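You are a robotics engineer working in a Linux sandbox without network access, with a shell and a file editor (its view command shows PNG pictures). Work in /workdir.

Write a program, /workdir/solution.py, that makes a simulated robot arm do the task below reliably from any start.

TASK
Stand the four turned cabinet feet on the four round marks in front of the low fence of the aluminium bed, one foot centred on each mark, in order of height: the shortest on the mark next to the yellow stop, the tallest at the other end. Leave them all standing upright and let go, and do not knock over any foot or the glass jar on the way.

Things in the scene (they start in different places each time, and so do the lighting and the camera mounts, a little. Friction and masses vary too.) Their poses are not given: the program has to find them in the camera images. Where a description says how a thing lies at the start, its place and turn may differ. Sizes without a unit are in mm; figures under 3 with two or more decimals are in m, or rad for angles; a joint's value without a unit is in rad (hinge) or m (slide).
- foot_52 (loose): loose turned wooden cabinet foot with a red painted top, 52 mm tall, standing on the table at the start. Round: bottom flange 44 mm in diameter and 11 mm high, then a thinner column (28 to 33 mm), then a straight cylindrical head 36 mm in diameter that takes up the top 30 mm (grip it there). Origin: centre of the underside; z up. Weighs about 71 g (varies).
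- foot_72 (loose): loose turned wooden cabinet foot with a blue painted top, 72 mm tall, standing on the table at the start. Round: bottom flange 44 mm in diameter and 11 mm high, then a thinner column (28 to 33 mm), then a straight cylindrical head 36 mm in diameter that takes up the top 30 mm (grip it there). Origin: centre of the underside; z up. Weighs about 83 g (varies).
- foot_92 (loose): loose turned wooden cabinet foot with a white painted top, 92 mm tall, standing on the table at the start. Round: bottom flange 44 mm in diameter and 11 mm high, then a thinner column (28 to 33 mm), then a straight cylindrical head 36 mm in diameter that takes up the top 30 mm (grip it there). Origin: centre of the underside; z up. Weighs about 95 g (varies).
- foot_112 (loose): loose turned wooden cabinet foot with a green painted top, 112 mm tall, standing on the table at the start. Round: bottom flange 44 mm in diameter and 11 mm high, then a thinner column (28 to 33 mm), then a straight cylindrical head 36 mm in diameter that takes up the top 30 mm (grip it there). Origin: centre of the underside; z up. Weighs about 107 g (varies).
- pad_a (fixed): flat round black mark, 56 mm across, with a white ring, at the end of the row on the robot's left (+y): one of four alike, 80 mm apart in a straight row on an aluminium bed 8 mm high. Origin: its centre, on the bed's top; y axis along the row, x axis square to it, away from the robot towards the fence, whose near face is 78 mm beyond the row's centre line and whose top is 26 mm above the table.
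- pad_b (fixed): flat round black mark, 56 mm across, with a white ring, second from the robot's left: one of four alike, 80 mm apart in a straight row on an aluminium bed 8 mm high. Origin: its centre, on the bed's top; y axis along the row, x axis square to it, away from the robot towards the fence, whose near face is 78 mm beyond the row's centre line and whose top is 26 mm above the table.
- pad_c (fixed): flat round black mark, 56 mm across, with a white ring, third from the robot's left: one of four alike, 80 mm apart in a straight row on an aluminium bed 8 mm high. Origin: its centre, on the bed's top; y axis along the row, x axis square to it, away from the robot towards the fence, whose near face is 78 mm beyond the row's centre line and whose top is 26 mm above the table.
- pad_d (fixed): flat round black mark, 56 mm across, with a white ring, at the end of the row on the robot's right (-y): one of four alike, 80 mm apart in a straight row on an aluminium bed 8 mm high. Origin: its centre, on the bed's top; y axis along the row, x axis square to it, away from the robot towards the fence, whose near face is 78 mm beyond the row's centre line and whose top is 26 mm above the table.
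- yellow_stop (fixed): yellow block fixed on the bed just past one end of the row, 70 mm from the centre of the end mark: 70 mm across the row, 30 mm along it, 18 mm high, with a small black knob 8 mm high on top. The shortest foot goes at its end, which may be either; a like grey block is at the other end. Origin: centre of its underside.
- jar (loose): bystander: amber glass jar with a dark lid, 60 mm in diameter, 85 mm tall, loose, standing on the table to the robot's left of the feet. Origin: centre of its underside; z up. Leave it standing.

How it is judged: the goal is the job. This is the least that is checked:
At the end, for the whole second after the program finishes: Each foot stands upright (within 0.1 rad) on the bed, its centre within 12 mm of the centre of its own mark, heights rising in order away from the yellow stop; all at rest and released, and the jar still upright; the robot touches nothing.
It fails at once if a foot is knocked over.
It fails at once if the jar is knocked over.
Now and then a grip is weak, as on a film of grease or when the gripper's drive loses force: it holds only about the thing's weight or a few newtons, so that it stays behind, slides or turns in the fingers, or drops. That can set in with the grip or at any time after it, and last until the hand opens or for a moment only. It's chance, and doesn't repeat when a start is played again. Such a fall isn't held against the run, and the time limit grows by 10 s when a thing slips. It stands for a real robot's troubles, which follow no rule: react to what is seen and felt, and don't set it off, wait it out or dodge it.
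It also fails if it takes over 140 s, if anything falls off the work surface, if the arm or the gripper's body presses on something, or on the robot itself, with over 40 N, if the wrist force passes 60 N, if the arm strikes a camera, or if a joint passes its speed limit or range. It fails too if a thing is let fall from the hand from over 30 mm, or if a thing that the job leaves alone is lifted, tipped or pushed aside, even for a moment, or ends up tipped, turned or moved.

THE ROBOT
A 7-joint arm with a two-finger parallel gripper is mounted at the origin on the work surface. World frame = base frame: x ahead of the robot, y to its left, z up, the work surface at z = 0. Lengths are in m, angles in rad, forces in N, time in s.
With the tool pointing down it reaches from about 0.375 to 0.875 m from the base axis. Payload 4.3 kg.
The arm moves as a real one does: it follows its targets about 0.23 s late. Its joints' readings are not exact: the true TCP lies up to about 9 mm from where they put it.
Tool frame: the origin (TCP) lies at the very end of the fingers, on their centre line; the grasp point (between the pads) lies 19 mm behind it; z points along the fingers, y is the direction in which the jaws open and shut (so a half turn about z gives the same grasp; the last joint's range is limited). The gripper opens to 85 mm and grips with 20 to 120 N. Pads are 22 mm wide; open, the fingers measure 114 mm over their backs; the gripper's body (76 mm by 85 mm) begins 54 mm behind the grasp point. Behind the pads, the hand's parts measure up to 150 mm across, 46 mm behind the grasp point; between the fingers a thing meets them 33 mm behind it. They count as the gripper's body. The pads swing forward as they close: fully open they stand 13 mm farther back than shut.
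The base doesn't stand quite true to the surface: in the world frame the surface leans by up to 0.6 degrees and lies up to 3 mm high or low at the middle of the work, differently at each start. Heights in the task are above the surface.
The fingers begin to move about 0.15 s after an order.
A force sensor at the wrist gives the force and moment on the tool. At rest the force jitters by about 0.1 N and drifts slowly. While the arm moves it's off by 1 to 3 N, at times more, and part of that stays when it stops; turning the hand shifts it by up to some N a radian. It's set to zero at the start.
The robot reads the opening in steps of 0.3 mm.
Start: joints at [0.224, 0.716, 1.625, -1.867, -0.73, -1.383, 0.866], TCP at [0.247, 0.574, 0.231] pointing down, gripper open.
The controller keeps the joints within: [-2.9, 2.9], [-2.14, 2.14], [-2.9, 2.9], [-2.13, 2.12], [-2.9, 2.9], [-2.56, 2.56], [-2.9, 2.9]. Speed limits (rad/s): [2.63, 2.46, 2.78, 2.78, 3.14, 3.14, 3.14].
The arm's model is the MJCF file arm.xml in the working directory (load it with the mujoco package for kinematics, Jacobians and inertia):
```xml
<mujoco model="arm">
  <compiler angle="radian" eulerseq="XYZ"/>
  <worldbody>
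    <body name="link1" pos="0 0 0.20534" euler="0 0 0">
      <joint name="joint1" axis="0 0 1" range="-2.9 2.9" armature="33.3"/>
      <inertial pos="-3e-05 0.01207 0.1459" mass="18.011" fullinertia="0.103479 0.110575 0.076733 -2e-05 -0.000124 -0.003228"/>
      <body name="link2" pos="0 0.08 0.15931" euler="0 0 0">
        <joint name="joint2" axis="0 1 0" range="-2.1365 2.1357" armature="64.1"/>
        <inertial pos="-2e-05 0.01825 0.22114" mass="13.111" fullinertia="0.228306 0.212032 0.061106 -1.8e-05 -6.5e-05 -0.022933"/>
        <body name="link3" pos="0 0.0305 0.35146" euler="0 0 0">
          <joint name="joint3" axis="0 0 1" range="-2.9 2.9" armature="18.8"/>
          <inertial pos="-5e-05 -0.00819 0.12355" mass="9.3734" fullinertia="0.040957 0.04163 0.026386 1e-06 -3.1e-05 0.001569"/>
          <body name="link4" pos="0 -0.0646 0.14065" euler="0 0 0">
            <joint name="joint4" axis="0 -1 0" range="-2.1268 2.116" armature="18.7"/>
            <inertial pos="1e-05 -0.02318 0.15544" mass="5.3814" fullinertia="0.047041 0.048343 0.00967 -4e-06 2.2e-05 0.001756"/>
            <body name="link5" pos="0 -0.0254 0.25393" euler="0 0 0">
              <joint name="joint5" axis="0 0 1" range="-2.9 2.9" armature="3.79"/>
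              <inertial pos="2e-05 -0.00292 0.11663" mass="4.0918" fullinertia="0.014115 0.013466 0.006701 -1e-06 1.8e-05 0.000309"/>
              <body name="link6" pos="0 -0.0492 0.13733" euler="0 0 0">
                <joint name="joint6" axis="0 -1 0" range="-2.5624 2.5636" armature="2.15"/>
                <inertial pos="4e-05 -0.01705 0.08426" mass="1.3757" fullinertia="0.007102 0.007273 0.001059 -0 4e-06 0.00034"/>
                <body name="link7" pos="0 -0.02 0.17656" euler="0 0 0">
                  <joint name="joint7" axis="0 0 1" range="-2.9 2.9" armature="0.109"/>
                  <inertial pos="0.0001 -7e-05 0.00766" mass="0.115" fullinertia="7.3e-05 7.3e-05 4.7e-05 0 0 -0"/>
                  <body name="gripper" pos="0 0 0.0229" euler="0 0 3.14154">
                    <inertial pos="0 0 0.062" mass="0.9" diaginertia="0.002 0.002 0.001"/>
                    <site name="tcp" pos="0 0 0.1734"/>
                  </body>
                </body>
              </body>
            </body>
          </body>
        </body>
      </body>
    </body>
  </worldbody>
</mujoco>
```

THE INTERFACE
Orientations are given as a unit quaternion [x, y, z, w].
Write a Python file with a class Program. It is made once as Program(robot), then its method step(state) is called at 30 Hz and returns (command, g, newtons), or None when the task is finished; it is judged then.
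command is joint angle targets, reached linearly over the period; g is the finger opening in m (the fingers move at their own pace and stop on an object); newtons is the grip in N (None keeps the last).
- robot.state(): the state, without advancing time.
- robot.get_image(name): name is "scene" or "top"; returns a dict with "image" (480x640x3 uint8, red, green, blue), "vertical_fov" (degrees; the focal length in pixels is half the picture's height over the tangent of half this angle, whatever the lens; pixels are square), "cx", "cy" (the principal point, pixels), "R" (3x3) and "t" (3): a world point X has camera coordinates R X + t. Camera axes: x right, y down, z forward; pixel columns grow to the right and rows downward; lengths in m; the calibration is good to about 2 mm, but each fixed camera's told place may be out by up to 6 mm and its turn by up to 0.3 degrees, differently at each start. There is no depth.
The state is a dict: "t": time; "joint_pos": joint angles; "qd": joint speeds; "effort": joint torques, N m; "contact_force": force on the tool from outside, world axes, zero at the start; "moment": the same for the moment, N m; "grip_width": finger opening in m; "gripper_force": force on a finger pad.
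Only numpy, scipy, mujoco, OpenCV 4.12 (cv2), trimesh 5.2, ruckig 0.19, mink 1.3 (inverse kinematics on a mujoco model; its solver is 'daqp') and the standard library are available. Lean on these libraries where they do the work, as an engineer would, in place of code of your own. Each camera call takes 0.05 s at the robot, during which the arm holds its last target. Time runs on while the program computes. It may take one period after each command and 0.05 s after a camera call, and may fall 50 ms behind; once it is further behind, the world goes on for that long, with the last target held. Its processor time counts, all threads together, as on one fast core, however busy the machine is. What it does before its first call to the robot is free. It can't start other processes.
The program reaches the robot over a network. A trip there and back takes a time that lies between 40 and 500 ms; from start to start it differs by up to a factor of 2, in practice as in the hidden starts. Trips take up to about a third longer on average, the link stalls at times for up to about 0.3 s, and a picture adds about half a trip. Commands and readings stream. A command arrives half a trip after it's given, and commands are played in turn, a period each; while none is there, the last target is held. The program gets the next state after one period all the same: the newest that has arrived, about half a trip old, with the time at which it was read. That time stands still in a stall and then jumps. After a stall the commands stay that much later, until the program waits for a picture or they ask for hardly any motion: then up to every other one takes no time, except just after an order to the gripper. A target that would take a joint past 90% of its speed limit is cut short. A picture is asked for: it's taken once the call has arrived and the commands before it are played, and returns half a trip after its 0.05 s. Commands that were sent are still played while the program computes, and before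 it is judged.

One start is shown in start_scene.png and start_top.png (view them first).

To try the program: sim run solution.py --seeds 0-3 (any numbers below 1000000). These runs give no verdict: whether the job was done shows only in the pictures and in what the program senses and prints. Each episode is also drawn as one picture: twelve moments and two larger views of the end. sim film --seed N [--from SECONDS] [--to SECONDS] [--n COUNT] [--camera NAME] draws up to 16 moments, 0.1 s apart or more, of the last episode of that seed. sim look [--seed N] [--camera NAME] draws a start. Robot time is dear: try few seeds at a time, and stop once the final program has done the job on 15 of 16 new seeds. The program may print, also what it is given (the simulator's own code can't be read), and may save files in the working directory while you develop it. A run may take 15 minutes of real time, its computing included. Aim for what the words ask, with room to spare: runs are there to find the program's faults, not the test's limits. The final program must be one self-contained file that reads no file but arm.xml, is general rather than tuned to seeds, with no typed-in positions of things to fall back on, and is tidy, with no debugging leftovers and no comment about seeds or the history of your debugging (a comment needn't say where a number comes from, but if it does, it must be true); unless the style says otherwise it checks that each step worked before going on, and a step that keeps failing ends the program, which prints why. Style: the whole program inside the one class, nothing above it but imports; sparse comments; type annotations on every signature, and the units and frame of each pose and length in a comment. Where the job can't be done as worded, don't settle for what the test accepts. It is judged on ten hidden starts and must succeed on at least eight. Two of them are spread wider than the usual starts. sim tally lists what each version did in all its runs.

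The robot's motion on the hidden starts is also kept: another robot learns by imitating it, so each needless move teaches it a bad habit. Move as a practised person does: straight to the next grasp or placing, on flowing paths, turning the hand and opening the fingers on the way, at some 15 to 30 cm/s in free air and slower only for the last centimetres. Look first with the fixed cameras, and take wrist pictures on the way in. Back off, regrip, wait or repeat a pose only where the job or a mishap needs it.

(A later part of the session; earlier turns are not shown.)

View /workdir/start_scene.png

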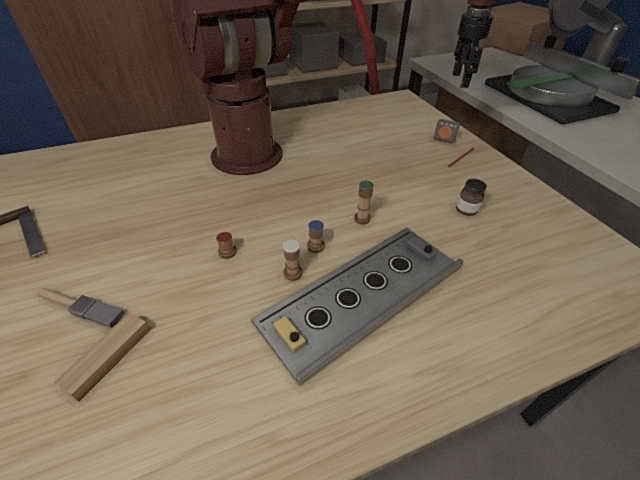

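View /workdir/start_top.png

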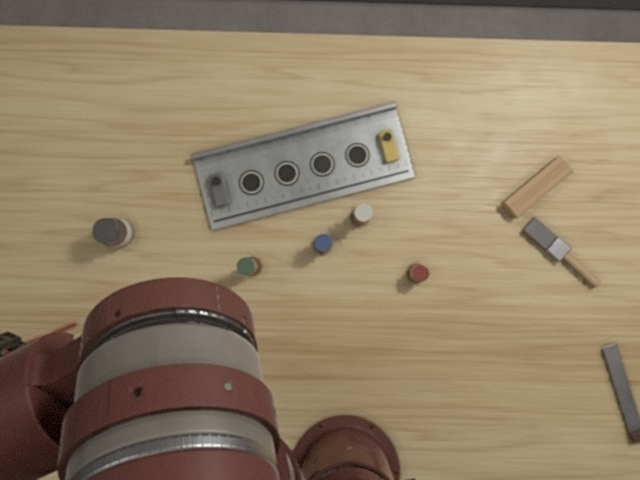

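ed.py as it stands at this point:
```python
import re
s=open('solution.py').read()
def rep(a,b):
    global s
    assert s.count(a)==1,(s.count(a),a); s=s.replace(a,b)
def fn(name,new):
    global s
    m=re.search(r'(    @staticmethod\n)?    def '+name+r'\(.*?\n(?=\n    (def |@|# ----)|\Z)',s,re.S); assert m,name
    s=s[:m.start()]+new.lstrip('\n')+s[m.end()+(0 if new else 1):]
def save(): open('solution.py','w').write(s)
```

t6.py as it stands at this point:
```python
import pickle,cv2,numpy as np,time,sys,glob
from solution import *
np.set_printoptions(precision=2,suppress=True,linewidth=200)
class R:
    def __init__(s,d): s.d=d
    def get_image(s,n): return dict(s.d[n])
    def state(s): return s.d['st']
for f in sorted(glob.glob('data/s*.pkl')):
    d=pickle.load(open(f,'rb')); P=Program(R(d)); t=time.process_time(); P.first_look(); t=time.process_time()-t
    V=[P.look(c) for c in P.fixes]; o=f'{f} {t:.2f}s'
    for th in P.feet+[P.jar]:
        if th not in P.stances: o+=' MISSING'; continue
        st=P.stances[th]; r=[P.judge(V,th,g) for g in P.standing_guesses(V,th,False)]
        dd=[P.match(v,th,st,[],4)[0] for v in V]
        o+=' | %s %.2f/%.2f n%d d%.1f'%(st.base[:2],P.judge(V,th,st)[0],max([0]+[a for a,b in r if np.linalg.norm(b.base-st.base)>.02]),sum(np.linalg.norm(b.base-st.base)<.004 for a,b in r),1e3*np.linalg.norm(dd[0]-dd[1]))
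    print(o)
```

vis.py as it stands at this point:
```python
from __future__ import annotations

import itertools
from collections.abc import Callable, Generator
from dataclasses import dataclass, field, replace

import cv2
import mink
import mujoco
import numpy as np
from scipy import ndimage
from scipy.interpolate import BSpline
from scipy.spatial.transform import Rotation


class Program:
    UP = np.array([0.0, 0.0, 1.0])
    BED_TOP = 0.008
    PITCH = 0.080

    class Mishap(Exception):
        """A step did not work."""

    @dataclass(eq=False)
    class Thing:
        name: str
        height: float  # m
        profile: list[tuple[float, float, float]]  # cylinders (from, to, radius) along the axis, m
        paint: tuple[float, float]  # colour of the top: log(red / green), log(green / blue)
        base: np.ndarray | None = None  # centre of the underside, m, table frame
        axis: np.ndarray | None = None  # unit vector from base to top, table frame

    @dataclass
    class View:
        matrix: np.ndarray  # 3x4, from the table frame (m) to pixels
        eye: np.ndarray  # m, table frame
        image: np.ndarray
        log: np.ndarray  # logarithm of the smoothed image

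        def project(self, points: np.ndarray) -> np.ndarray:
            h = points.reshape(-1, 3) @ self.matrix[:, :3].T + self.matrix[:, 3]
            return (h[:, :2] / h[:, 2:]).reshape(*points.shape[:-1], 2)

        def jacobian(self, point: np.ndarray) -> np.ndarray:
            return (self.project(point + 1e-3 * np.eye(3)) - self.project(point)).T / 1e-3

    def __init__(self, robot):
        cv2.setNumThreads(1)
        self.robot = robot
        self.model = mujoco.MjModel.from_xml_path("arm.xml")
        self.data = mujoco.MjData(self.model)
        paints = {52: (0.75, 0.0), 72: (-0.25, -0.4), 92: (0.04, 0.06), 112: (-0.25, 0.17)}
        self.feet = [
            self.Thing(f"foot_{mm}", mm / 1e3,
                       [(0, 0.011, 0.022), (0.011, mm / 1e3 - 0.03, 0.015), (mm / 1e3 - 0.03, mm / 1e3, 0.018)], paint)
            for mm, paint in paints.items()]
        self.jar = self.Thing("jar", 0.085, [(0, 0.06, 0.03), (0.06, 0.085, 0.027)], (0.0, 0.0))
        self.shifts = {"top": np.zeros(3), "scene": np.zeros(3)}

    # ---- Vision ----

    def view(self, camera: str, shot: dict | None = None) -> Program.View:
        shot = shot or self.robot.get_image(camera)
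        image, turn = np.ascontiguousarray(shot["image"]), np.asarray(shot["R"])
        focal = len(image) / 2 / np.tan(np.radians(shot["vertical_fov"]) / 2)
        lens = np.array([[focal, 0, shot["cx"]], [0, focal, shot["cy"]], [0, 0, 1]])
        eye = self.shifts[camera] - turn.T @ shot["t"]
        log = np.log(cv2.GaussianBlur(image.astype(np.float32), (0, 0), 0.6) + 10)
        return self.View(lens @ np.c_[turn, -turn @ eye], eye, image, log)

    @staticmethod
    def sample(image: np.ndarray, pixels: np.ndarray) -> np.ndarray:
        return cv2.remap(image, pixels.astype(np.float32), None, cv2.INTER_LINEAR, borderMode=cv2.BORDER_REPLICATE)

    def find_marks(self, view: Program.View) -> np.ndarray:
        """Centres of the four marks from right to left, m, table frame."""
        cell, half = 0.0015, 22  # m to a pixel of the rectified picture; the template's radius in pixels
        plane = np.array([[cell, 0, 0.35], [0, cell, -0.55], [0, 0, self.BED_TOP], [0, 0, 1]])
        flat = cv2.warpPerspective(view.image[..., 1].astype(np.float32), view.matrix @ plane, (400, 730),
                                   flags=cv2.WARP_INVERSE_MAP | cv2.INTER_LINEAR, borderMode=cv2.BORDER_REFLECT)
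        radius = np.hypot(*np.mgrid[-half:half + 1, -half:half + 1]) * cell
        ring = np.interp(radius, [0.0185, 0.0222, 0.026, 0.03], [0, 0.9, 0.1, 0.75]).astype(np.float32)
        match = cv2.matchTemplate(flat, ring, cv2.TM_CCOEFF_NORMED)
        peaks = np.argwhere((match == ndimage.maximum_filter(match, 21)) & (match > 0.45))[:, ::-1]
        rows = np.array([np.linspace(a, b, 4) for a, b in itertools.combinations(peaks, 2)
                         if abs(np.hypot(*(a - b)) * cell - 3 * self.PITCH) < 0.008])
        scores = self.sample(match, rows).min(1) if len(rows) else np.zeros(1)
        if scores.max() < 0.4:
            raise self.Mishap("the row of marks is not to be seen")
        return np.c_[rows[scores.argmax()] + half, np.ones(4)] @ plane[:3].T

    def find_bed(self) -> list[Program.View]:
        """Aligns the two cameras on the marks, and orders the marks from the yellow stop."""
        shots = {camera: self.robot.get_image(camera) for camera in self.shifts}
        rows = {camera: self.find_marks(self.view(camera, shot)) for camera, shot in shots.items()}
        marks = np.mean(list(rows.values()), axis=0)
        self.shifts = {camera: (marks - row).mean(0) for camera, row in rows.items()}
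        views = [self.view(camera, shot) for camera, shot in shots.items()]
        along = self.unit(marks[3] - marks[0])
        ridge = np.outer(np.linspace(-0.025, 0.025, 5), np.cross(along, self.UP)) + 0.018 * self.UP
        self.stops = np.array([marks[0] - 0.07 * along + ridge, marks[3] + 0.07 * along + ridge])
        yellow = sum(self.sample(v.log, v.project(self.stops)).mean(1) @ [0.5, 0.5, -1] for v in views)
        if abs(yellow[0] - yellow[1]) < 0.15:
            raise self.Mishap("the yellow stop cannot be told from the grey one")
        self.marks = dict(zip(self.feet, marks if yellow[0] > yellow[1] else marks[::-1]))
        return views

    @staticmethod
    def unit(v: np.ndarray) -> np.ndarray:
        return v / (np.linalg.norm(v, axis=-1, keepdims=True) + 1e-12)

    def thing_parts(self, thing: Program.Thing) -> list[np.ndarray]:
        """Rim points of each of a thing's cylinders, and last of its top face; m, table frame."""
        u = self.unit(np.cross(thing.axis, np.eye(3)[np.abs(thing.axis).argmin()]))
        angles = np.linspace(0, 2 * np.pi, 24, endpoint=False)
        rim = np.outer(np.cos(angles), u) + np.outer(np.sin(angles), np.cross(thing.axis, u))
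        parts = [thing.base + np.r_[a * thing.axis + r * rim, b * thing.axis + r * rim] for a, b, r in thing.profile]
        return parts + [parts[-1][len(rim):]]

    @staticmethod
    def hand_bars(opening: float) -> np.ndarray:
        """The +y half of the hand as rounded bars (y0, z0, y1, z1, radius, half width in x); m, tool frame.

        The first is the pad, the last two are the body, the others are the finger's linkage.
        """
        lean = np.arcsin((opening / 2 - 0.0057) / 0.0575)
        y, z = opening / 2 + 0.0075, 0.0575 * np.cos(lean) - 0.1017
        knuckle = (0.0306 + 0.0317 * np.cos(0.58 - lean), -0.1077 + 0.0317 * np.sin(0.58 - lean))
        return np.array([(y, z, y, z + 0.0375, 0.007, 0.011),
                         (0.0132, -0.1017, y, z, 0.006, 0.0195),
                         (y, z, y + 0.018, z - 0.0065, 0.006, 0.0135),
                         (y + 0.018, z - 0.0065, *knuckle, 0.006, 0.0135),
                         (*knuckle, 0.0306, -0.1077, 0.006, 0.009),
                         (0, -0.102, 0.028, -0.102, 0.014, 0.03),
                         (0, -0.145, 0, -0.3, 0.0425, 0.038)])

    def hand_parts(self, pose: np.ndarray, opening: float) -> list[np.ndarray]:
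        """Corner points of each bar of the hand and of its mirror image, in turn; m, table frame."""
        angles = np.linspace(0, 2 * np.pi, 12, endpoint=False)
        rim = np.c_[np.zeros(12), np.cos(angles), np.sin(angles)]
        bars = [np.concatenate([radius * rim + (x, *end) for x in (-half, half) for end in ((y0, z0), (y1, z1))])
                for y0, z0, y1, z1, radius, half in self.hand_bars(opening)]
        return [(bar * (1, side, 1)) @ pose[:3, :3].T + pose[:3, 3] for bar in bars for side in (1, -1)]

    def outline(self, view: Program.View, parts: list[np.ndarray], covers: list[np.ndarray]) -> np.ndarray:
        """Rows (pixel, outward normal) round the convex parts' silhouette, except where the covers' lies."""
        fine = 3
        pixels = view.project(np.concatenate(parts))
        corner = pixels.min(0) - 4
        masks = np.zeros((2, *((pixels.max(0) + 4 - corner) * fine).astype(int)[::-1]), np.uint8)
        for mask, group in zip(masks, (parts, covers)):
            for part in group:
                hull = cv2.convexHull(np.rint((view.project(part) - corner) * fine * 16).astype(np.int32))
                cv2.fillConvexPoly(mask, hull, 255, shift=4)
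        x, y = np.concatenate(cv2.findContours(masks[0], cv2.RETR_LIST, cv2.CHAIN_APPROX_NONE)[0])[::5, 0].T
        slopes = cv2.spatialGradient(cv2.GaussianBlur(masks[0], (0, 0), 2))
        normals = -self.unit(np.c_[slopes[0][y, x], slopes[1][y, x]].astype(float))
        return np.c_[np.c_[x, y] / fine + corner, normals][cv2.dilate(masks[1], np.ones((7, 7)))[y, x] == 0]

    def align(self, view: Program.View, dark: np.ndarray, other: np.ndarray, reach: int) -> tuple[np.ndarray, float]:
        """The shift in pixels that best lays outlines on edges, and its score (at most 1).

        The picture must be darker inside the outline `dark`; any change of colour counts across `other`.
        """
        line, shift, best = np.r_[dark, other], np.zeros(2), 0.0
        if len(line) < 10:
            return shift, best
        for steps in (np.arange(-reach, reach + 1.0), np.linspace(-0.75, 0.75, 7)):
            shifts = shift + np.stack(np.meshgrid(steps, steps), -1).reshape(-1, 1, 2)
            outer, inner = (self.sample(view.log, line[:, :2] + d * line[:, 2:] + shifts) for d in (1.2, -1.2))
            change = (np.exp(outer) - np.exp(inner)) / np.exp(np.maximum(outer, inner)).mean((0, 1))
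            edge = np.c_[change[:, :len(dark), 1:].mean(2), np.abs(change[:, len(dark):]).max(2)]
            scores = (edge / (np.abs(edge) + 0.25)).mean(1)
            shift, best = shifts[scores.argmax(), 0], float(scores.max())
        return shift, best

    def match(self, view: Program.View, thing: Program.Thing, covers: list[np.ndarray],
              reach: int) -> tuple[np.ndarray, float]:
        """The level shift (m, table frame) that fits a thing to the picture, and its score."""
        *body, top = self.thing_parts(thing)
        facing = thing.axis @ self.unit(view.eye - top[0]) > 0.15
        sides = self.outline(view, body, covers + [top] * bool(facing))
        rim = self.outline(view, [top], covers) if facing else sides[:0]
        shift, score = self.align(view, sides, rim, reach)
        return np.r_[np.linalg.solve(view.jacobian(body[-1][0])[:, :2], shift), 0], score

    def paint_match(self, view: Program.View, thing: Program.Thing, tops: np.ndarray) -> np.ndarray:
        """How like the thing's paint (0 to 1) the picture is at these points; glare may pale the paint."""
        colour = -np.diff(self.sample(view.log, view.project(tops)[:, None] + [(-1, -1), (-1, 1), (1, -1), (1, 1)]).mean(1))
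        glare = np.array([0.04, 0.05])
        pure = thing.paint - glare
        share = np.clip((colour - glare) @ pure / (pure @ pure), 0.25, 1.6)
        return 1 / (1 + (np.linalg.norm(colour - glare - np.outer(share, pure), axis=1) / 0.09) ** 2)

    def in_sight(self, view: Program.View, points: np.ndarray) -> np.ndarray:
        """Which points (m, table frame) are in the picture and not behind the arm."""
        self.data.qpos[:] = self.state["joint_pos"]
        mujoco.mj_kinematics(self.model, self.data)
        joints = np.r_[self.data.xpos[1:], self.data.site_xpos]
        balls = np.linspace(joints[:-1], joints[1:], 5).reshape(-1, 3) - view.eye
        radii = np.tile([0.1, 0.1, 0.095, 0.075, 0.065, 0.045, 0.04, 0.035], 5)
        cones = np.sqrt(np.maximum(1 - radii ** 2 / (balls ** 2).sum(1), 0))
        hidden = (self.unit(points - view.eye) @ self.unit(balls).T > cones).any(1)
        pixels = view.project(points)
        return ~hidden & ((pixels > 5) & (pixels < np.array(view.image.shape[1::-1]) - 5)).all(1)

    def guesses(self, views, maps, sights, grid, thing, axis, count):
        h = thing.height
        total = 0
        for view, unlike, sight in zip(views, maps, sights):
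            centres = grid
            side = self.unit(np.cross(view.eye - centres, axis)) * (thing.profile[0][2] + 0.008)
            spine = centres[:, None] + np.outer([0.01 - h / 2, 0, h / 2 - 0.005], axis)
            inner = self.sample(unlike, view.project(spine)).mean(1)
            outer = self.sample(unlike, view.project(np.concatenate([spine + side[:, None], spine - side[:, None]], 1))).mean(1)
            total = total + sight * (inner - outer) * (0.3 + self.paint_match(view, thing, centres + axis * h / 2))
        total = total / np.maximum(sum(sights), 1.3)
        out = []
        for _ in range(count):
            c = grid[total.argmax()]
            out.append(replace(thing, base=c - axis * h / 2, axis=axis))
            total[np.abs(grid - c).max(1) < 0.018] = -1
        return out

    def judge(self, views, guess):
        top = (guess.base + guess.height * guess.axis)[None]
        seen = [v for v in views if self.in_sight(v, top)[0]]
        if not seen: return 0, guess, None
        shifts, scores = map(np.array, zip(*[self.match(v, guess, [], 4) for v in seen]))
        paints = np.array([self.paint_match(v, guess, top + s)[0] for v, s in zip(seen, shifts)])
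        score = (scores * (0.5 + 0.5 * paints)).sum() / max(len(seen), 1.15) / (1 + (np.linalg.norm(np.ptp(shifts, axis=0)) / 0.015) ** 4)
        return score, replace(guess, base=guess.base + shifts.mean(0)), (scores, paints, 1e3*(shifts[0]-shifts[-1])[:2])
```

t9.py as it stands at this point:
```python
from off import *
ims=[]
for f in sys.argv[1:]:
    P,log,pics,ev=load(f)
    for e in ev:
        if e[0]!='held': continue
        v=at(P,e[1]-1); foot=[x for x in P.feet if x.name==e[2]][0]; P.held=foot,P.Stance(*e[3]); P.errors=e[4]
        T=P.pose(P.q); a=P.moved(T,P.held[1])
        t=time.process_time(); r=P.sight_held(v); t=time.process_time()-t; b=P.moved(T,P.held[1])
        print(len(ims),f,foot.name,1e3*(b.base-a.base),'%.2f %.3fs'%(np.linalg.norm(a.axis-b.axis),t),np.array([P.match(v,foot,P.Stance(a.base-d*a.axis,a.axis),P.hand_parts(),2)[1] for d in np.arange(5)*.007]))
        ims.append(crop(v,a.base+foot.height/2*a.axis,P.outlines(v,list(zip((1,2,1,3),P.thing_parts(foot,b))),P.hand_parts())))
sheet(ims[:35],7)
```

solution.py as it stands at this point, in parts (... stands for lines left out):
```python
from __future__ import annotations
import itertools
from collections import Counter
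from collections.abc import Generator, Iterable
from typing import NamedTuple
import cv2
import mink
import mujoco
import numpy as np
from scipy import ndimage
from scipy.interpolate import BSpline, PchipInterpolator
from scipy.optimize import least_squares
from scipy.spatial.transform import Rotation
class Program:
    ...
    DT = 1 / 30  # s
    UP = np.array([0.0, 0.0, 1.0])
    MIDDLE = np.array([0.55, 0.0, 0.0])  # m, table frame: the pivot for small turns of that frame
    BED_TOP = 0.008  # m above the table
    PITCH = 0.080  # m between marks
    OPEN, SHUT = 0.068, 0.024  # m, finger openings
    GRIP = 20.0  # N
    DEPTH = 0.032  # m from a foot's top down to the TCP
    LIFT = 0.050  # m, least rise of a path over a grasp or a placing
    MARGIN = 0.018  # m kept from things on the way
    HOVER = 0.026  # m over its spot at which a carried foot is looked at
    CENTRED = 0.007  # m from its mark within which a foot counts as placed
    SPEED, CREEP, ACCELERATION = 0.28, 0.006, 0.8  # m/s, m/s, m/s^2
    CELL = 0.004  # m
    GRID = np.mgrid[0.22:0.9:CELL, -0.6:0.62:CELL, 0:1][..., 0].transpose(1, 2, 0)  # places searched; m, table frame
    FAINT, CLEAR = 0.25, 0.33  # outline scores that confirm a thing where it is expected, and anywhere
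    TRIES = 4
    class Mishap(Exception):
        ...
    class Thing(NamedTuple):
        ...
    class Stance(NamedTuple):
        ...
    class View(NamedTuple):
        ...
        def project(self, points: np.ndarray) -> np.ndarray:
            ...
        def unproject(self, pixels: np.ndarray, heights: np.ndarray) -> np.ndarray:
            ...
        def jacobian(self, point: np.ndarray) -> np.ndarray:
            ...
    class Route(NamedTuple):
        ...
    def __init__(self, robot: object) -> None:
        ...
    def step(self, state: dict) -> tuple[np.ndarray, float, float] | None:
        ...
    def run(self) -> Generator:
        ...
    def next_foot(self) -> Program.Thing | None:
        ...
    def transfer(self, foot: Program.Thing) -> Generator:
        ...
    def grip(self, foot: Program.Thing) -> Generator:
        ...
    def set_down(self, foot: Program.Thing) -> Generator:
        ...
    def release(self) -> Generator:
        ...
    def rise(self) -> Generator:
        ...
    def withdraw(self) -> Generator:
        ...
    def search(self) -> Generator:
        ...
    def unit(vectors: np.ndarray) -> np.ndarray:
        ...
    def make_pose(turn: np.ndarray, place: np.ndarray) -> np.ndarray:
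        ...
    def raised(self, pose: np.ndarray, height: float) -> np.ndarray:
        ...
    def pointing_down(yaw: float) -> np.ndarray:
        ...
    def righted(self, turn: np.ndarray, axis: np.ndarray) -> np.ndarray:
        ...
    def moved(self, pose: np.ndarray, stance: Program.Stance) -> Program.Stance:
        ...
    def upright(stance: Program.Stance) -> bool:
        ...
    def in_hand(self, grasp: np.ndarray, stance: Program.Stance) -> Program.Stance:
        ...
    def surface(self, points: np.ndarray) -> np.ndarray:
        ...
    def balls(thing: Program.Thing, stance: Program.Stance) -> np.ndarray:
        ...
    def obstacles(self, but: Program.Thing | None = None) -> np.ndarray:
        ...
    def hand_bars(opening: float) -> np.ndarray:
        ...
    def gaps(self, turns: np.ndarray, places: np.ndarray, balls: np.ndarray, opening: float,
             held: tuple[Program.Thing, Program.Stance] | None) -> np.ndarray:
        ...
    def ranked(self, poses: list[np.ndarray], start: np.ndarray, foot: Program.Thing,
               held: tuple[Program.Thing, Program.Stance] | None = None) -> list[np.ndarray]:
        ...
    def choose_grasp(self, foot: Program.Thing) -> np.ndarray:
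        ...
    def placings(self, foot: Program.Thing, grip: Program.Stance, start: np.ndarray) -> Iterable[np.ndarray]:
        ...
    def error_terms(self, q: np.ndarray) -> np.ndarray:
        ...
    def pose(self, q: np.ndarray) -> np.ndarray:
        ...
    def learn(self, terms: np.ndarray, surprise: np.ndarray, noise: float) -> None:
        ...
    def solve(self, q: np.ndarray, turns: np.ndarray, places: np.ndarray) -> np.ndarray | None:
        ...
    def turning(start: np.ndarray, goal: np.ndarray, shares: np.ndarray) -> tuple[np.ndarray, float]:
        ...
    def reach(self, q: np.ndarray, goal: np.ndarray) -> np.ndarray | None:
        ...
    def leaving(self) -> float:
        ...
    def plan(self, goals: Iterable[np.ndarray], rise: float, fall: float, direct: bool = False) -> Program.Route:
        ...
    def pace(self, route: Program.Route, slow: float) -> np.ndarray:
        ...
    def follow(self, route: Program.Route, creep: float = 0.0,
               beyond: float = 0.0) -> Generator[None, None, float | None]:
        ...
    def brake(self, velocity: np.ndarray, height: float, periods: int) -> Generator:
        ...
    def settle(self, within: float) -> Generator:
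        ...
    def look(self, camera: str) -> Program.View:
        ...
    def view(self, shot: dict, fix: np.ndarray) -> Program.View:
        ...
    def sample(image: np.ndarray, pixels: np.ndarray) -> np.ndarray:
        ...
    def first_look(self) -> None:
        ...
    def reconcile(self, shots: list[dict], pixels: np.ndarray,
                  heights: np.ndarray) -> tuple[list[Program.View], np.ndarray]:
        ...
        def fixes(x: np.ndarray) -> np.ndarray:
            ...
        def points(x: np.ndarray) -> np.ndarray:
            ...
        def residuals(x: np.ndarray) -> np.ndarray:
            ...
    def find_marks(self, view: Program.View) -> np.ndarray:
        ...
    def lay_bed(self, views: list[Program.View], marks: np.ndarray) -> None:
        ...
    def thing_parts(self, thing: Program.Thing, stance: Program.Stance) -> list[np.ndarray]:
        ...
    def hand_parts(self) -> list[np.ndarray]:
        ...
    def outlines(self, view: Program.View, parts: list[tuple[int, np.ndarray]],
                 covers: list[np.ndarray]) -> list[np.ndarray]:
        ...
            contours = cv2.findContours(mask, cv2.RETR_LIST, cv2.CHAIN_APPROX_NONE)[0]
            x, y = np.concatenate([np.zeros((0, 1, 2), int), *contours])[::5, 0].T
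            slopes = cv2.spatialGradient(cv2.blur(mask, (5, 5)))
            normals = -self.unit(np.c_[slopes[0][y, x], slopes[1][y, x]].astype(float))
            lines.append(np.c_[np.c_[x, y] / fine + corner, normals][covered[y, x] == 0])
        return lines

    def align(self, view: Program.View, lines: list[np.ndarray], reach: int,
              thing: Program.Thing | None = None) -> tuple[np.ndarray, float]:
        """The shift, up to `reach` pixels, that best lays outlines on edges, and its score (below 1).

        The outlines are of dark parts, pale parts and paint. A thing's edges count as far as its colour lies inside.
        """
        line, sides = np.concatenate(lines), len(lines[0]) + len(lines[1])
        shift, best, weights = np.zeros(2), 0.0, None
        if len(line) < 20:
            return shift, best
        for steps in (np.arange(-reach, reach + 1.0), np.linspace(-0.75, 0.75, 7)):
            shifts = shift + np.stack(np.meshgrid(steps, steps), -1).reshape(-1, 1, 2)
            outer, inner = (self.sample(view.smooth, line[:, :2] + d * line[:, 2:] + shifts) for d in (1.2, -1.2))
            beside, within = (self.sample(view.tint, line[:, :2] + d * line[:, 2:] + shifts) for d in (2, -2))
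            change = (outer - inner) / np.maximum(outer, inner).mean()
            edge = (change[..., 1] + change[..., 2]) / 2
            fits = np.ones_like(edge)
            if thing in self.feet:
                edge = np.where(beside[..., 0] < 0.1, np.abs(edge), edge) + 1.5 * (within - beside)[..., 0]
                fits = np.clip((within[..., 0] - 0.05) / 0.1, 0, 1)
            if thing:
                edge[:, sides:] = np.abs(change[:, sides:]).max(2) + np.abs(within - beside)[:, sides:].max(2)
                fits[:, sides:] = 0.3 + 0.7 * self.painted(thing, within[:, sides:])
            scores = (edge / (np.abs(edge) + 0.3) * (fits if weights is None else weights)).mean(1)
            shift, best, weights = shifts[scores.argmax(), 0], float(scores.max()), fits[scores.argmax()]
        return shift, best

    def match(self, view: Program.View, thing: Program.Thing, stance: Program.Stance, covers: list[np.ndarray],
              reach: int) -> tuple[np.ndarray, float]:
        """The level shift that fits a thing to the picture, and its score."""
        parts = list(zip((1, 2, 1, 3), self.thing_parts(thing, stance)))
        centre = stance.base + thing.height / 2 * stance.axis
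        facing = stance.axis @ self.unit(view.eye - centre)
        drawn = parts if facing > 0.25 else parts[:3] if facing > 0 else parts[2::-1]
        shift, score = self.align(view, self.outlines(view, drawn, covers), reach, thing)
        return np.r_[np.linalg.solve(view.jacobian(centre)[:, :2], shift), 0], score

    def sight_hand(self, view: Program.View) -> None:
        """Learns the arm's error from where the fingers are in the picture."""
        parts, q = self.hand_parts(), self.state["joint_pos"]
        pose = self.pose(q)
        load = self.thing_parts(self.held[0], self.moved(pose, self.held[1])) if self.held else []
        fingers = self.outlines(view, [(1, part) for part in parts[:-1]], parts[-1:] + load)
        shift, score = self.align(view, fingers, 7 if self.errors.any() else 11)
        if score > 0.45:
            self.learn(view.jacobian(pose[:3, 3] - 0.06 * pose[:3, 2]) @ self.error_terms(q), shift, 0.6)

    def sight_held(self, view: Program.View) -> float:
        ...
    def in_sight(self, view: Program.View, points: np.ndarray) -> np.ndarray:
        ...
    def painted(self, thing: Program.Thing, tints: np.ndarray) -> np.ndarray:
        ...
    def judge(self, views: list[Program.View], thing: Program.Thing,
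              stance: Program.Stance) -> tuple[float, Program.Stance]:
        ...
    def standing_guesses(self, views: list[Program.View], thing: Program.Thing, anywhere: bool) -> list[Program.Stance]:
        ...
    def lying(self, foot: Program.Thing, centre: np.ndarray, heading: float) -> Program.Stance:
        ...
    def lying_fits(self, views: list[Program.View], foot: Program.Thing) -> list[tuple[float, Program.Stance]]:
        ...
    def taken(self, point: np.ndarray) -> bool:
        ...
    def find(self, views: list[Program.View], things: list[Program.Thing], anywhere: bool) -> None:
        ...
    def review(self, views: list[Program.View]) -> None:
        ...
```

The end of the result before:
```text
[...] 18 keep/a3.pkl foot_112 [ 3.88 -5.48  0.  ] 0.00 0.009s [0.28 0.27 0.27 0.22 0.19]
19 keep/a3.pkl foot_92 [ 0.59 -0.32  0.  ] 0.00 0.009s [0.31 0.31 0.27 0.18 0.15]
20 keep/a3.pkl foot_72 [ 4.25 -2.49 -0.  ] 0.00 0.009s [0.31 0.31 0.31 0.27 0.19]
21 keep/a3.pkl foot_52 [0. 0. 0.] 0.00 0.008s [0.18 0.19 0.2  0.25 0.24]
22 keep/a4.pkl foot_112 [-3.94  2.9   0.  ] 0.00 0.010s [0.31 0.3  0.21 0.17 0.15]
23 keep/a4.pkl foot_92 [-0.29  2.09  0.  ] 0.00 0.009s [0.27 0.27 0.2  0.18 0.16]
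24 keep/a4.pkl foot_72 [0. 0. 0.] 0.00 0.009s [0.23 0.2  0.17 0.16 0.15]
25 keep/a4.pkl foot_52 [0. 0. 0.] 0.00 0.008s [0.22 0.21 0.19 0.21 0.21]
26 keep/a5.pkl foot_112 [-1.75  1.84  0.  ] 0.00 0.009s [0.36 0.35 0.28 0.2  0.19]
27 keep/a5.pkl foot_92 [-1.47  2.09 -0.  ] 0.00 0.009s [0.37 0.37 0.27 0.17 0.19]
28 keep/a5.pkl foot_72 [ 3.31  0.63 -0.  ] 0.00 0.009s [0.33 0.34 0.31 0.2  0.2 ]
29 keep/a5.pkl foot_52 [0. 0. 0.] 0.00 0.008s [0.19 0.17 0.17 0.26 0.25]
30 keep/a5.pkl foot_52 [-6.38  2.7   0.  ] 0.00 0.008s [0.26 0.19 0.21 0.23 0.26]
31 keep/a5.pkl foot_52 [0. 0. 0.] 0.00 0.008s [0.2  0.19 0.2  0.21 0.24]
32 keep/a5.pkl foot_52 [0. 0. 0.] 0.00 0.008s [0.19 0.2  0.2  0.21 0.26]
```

```bash
cd /workdir; python - <<'E'
from ed import *
fn('outlines','''
    def outline(self, view: Program.View, parts: list[np.ndarray], covers: list[np.ndarray]) -> np.ndarray:
        """Rows (pixel, outward normal) round the silhouette of convex parts, except where that of the covers lies."""
        fine = 3
        pixels = view.project(np.concatenate(parts))
        corner = pixels.min(0) - 4
        masks = np.zeros((2, *((pixels.max(0) + 4 - corner) * fine).astype(int)[::-1]), np.uint8)
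        for mask, group in zip(masks, (parts, covers)):
            for part in group:
                hull = cv2.convexHull(np.rint((view.project(part) - corner) * fine * 16).astype(np.int32))
                cv2.fillConvexPoly(mask, hull, 255, shift=4)
        x, y = np.concatenate(cv2.findContours(masks[0], cv2.RETR_LIST, cv2.CHAIN_APPROX_NONE)[0])[::5, 0].T
        slopes = cv2.spatialGradient(cv2.GaussianBlur(masks[0], (0, 0), 2))
        normals = -self.unit(np.c_[slopes[0][y, x], slopes[1][y, x]].astype(float))
        return np.c_[np.c_[x, y] / fine + corner, normals][cv2.dilate(masks[1], np.ones((5, 5)))[y, x] == 0]
''')
rep('''lines: list[np.ndarray], reach: int,''','''sides: np.ndarray, rim: np.ndarray, reach: int,''')
rep("The outlines are of dark parts, pale parts and paint. A thing's edges count as far as its colour lies inside.","`sides` is darker inside than the table; `rim` is round paint. A foot's edges count where its colour is inside.")
rep("line, sides = np.concatenate(lines), len(lines[0]) + len(lines[1])","line, top = np.r_[sides, rim], np.s_[:, len(sides):]")
rep('''                edge[:, sides:] = np.abs(change[:, sides:]).max(2) + np.abs(within - beside)[:, sides:].max(2)
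                fits[:, sides:] = 0.3 + 0.7 * self.painted(thing, within[:, sides:])''','''                edge[top] = np.abs(change[top]).max(2) + np.abs(within - beside)[top].max(2)
                fits[top] = 0.3 + 0.7 * self.painted(thing, within[top].mean(1, keepdims=True))''')
rep("np.abs(edge) + 0.3)","np.abs(edge) + 0.25)")
fn('match','''
    def match(self, view: Program.View, thing: Program.Thing, stance: Program.Stance, covers: list[np.ndarray],
              reach: int) -> tuple[np.ndarray, float]:
        """The level shift that fits a thing to the picture, and its score."""
        *body, top = self.thing_parts(thing, stance)
        face = [top] if stance.axis @ self.unit(view.eye - top[0]) > 0.25 else []
        sides = self.outline(view, body, covers + face)
        shift, score = self.align(view, sides, self.outline(view, face, covers) if face else sides[:0], reach, thing)
        centre = stance.base + thing.height / 2 * stance.axis
        return np.r_[np.linalg.solve(view.jacobian(centre)[:, :2], shift), 0], score
''')
rep("self.outlines(view, [(1, part) for part in parts[:-1]], parts[-1:] + load)","self.outline(view, parts[:-1], parts[-1:] + load)")
rep("self.align(view, fingers, 7","self.align(view, fingers, fingers[:0], 7")
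save()
t=open('t9.py').read()
t=t.replace("P.outlines(v,list(zip((1,2,1,3),P.thing_parts(foot,b))),P.hand_parts())","[P.outline(v,P.thing_parts(foot,b),P.hand_parts())]")
open('t9.py','w').write(t)
E
export OMP_NUM_THREADS=1; python t6.py | sed 's/\[[^]]*\]//g';  python t9.py keep/a[012345].pkl
```

View /workdir/z.png

```text
data/s0.pkl 0.35s |  0.58/0.36 n2 d0.0 |  0.60/0.21 n2 d1.6 |  0.58/0.15 n2 d1.9 |  0.53/0.22 n2 d0.5 |  0.51/0.25 n1 d5.7
data/s1.pkl 0.33s |  0.53/0.46 n2 d0.0 |  0.62/0.13 n2 d0.0 |  0.60/0.23 n2 d1.7 |  0.53/0.24 n2 d0.5 |  0.53/0.21 n2 d0.8
data/s10.pkl 0.34s |  0.45/0.41 n1 d1.1 |  0.56/0.13 n2 d0.5 |  0.56/0.30 n2 d1.2 |  0.53/0.24 n2 d0.7 |  0.46/0.26 n2 d2.2
data/s11.pkl 0.33s |  0.58/0.30 n2 d0.5 |  0.57/0.36 n1 d14.5 |  0.57/0.15 n2 d3.2 |  0.61/0.19 n2 d0.7 |  0.50/0.29 n1 d0.8
data/s12.pkl 0.33s |  0.61/0.42 n2 d1.3 |  0.64/0.27 n2 d0.7 |  0.54/0.19 n1 d4.0 |  0.42/0.29 n2 d1.1 |  0.41/0.20 n2 d7.3
data/s13.pkl 0.35s |  0.58/0.42 n2 d1.1 |  0.55/0.13 n2 d0.6 |  0.57/0.14 n2 d1.4 |  0.53/0.40 n2 d0.5 |  0.50/0.24 n2 d2.3
data/s14.pkl 0.36s |  0.54/0.11 n2 d0.0 |  0.51/0.12 n2 d1.7 |  0.50/0.16 n2 d2.6 |  0.46/0.34 n2 d1.1 |  0.37/0.22 n2 d2.3
data/s15.pkl 0.33s |  0.58/0.39 n2 d0.0 |  0.53/0.12 n2 d1.8 |  0.54/0.31 n2 d1.8 |  0.52/0.35 n2 d1.9 |  0.37/0.23 n1 d9.7
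data/s2.pkl 0.34s |  0.61/0.26 n2 d1.1 |  0.57/0.31 n1 d5.4 |  0.60/0.36 n2 d2.8 |  0.50/0.39 n2 d0.7 |  0.55/0.27 n1 d5.1
data/s3.pkl 0.35s |  0.59/0.40 n2 d1.6 |  0.55/0.10 n2 d1.9 |  0.50/0.35 n1 d3.1 |  0.49/0.15 n2 d1.3 |  0.45/0.26 n2 d3.1
data/s4.pkl 0.35s |  0.54/0.30 n2 d0.5 |  0.60/0.21 n2 d0.5 |  0.53/0.30 n2 d2.9 |  0.51/0.26 n2 d1.7 |  0.45/0.24 n2 d3.3
data/s5.pkl 0.36s |  0.61/0.44 n2 d0.5 |  0.58/0.12 n2 d0.8 |  0.57/0.19 n2 d1.0 |  0.51/0.37 n2 d1.6 |  0.54/0.20 n1 d2.2
data/s6.pkl 0.33s |  0.55/0.43 n2 d0.5 |  0.56/0.12 n2 d1.6 |  0.56/0.24 n2 d0.5 |  0.49/0.38 n2 d1.7 |  0.41/0.27 n2 d3.3
data/s7.pkl 0.34s |  0.58/0.30 n2 d1.1 |  0.48/0.30 n2 d1.1 |  0.52/0.16 n2 d1.4 |  0.51/0.29 n2 d1.0 MISSING
data/s8.pkl 0.31s |  0.57/0.19 n2 d1.6 |  0.57/0.14 n2 d1.9 |  0.54/0.25 n2 d0.5 |  0.55/0.39 n2 d0.9 |  0.33/0.20 n1 d6.3
data/s9.pkl 0.32s |  0.58/0.32 n2 d0.0 |  0.59/0.11 n2 d0.8 |  0.58/0.15 n2 d0.5 |  0.53/0.40 n2 d1.1 |  0.51/0.25 n1 d2.9
0 keep/a0.pkl foot_112 [-2.42 -0.69  0.  ] 0.00 0.009s [0.57 0.56 0.41 0.3  0.26]
1 keep/a0.pkl foot_92 [-0.84  3.1   0.  ] 0.00 0.009s [0.62 0.59 0.47 0.34 0.29]
2 keep/a0.pkl foot_72 [-0.58 -1.27  0.  ] 0.00 0.008s [0.57 0.57 0.51 0.41 0.29]
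3 keep/a0.pkl foot_52 [ 0.52 -0.28  0.  ] 0.00 0.008s [0.54 0.55 0.44 0.31 0.21]
4 keep/a1.pkl foot_112 [-4.31  2.86  0.  ] 0.00 0.009s [0.55 0.45 0.33 0.27 0.25]
5 keep/a1.pkl foot_92 [-3.27  2.06  0.  ] 0.00 0.009s [0.63 0.59 0.39 0.29 0.27]
6 keep/a1.pkl foot_72 [-1.27  2.15  0.  ] 0.00 0.008s [0.62 0.59 0.39 0.28 0.28]
7 keep/a1.pkl foot_52 [-2.34  0.52  0.  ] 0.00 0.008s [0.67 0.66 0.45 0.27 0.26]
8 keep/a2.pkl foot_112 [1.03 0.73 0.  ] 0.00 0.009s [0.52 0.49 0.46 0.34 0.31]
9 keep/a2.pkl foot_92 [2.29 0.29 0.  ] 0.00 0.008s [0.55 0.51 0.46 0.36 0.29]
10 keep/a2.pkl foot_72 [ 4.73 -5.87 -0.  ] 0.00 0.008s [0.53 0.54 0.54 0.52 0.47]
11 keep/a2.pkl foot_52 [ 3.53 -2.39  0.  ] 0.00 0.007s [0.56 0.56 0.57 0.47 0.4 ]
12 keep/a2.pkl foot_112 [ 4.14 -0.01  0.  ] 0.00 0.008s [0.58 0.58 0.53 0.44 0.37]
13 keep/a2.pkl foot_72 [ 6.04 -1.42  0.  ] 0.00 0.007s [0.58 0.56 0.5  0.43 0.39]
14 keep/a2.pkl foot_52 [ 6.21 -3.18  0.  ] 0.00 0.007s [0.57 0.57 0.55 0.5  0.41]
15 keep/a2.pkl foot_92 [-49.35   6.57  29.07] 0.87 0.022s [0.17 0.24 0.   0.   0.  ]
16 keep/a2.pkl foot_92 [ 0.4  -2.22  0.  ] 0.00 0.008s [0.42 0.39 0.31 0.29 0.3 ]
17 keep/a3.pkl foot_112 [-0.14  3.12  0.  ] 0.00 0.009s [0.48 0.43 0.33 0.26 0.24]
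18 keep/a3.pkl foot_112 [5.29 0.97 0.  ] 0.00 0.008s [0.49 0.45 0.43 0.35 0.29]
19 keep/a3.pkl foot_92 [0.81 0.14 0.  ] 0.00 0.008s [0.56 0.58 0.47 0.27 0.24]
20 keep/a3.pkl foot_72 [ 3.7  -2.25 -0.  ] 0.00 0.008s [0.64 0.63 0.62 0.54 0.42]
21 keep/a3.pkl foot_52 [ 1.18 -1.46  0.  ] 0.00 0.007s [0.56 0.55 0.5  0.4  0.32]
22 keep/a4.pkl foot_112 [-1.77  1.87  0.  ] 0.00 0.009s [0.59 0.55 0.44 0.32 0.28]
23 keep/a4.pkl foot_92 [0.25 1.89 0.  ] 0.00 0.008s [0.5  0.5  0.43 0.36 0.31]
24 keep/a4.pkl foot_72 [-1.13 -1.11  0.  ] 0.00 0.008s [0.43 0.41 0.32 0.29 0.26]
25 keep/a4.pkl foot_52 [-0.58 -1.24  0.  ] 0.00 0.008s [0.48 0.47 0.39 0.32 0.27]
26 keep/a5.pkl foot_112 [-1.09  1.39  0.  ] 0.00 0.009s [0.59 0.58 0.41 0.3  0.28]
27 keep/a5.pkl foot_92 [ 1.28 -0.76 -0.  ] 0.00 0.009s [0.61 0.6  0.48 0.3  0.29]
28 keep/a5.pkl foot_72 [ 3.48 -0.61 -0.  ] 0.00 0.008s [0.58 0.6  0.58 0.43 0.34]
29 keep/a5.pkl foot_52 [1.58 0.41 0.  ] 0.00 0.008s [0.58 0.57 0.49 0.36 0.3 ]
30 keep/a5.pkl foot_52 [ 2.48 -2.13  0.  ] 0.00 0.008s [0.57 0.54 0.56 0.4  0.32]
31 keep/a5.pkl foot_52 [2.58 1.06 0.  ] 0.00 0.008s [0.58 0.56 0.53 0.39 0.3 ]
32 keep/a5.pkl foot_52 [ 1.74 -0.74  0.  ] 0.00 0.008s [0.59 0.58 0.55 0.37 0.28]
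```

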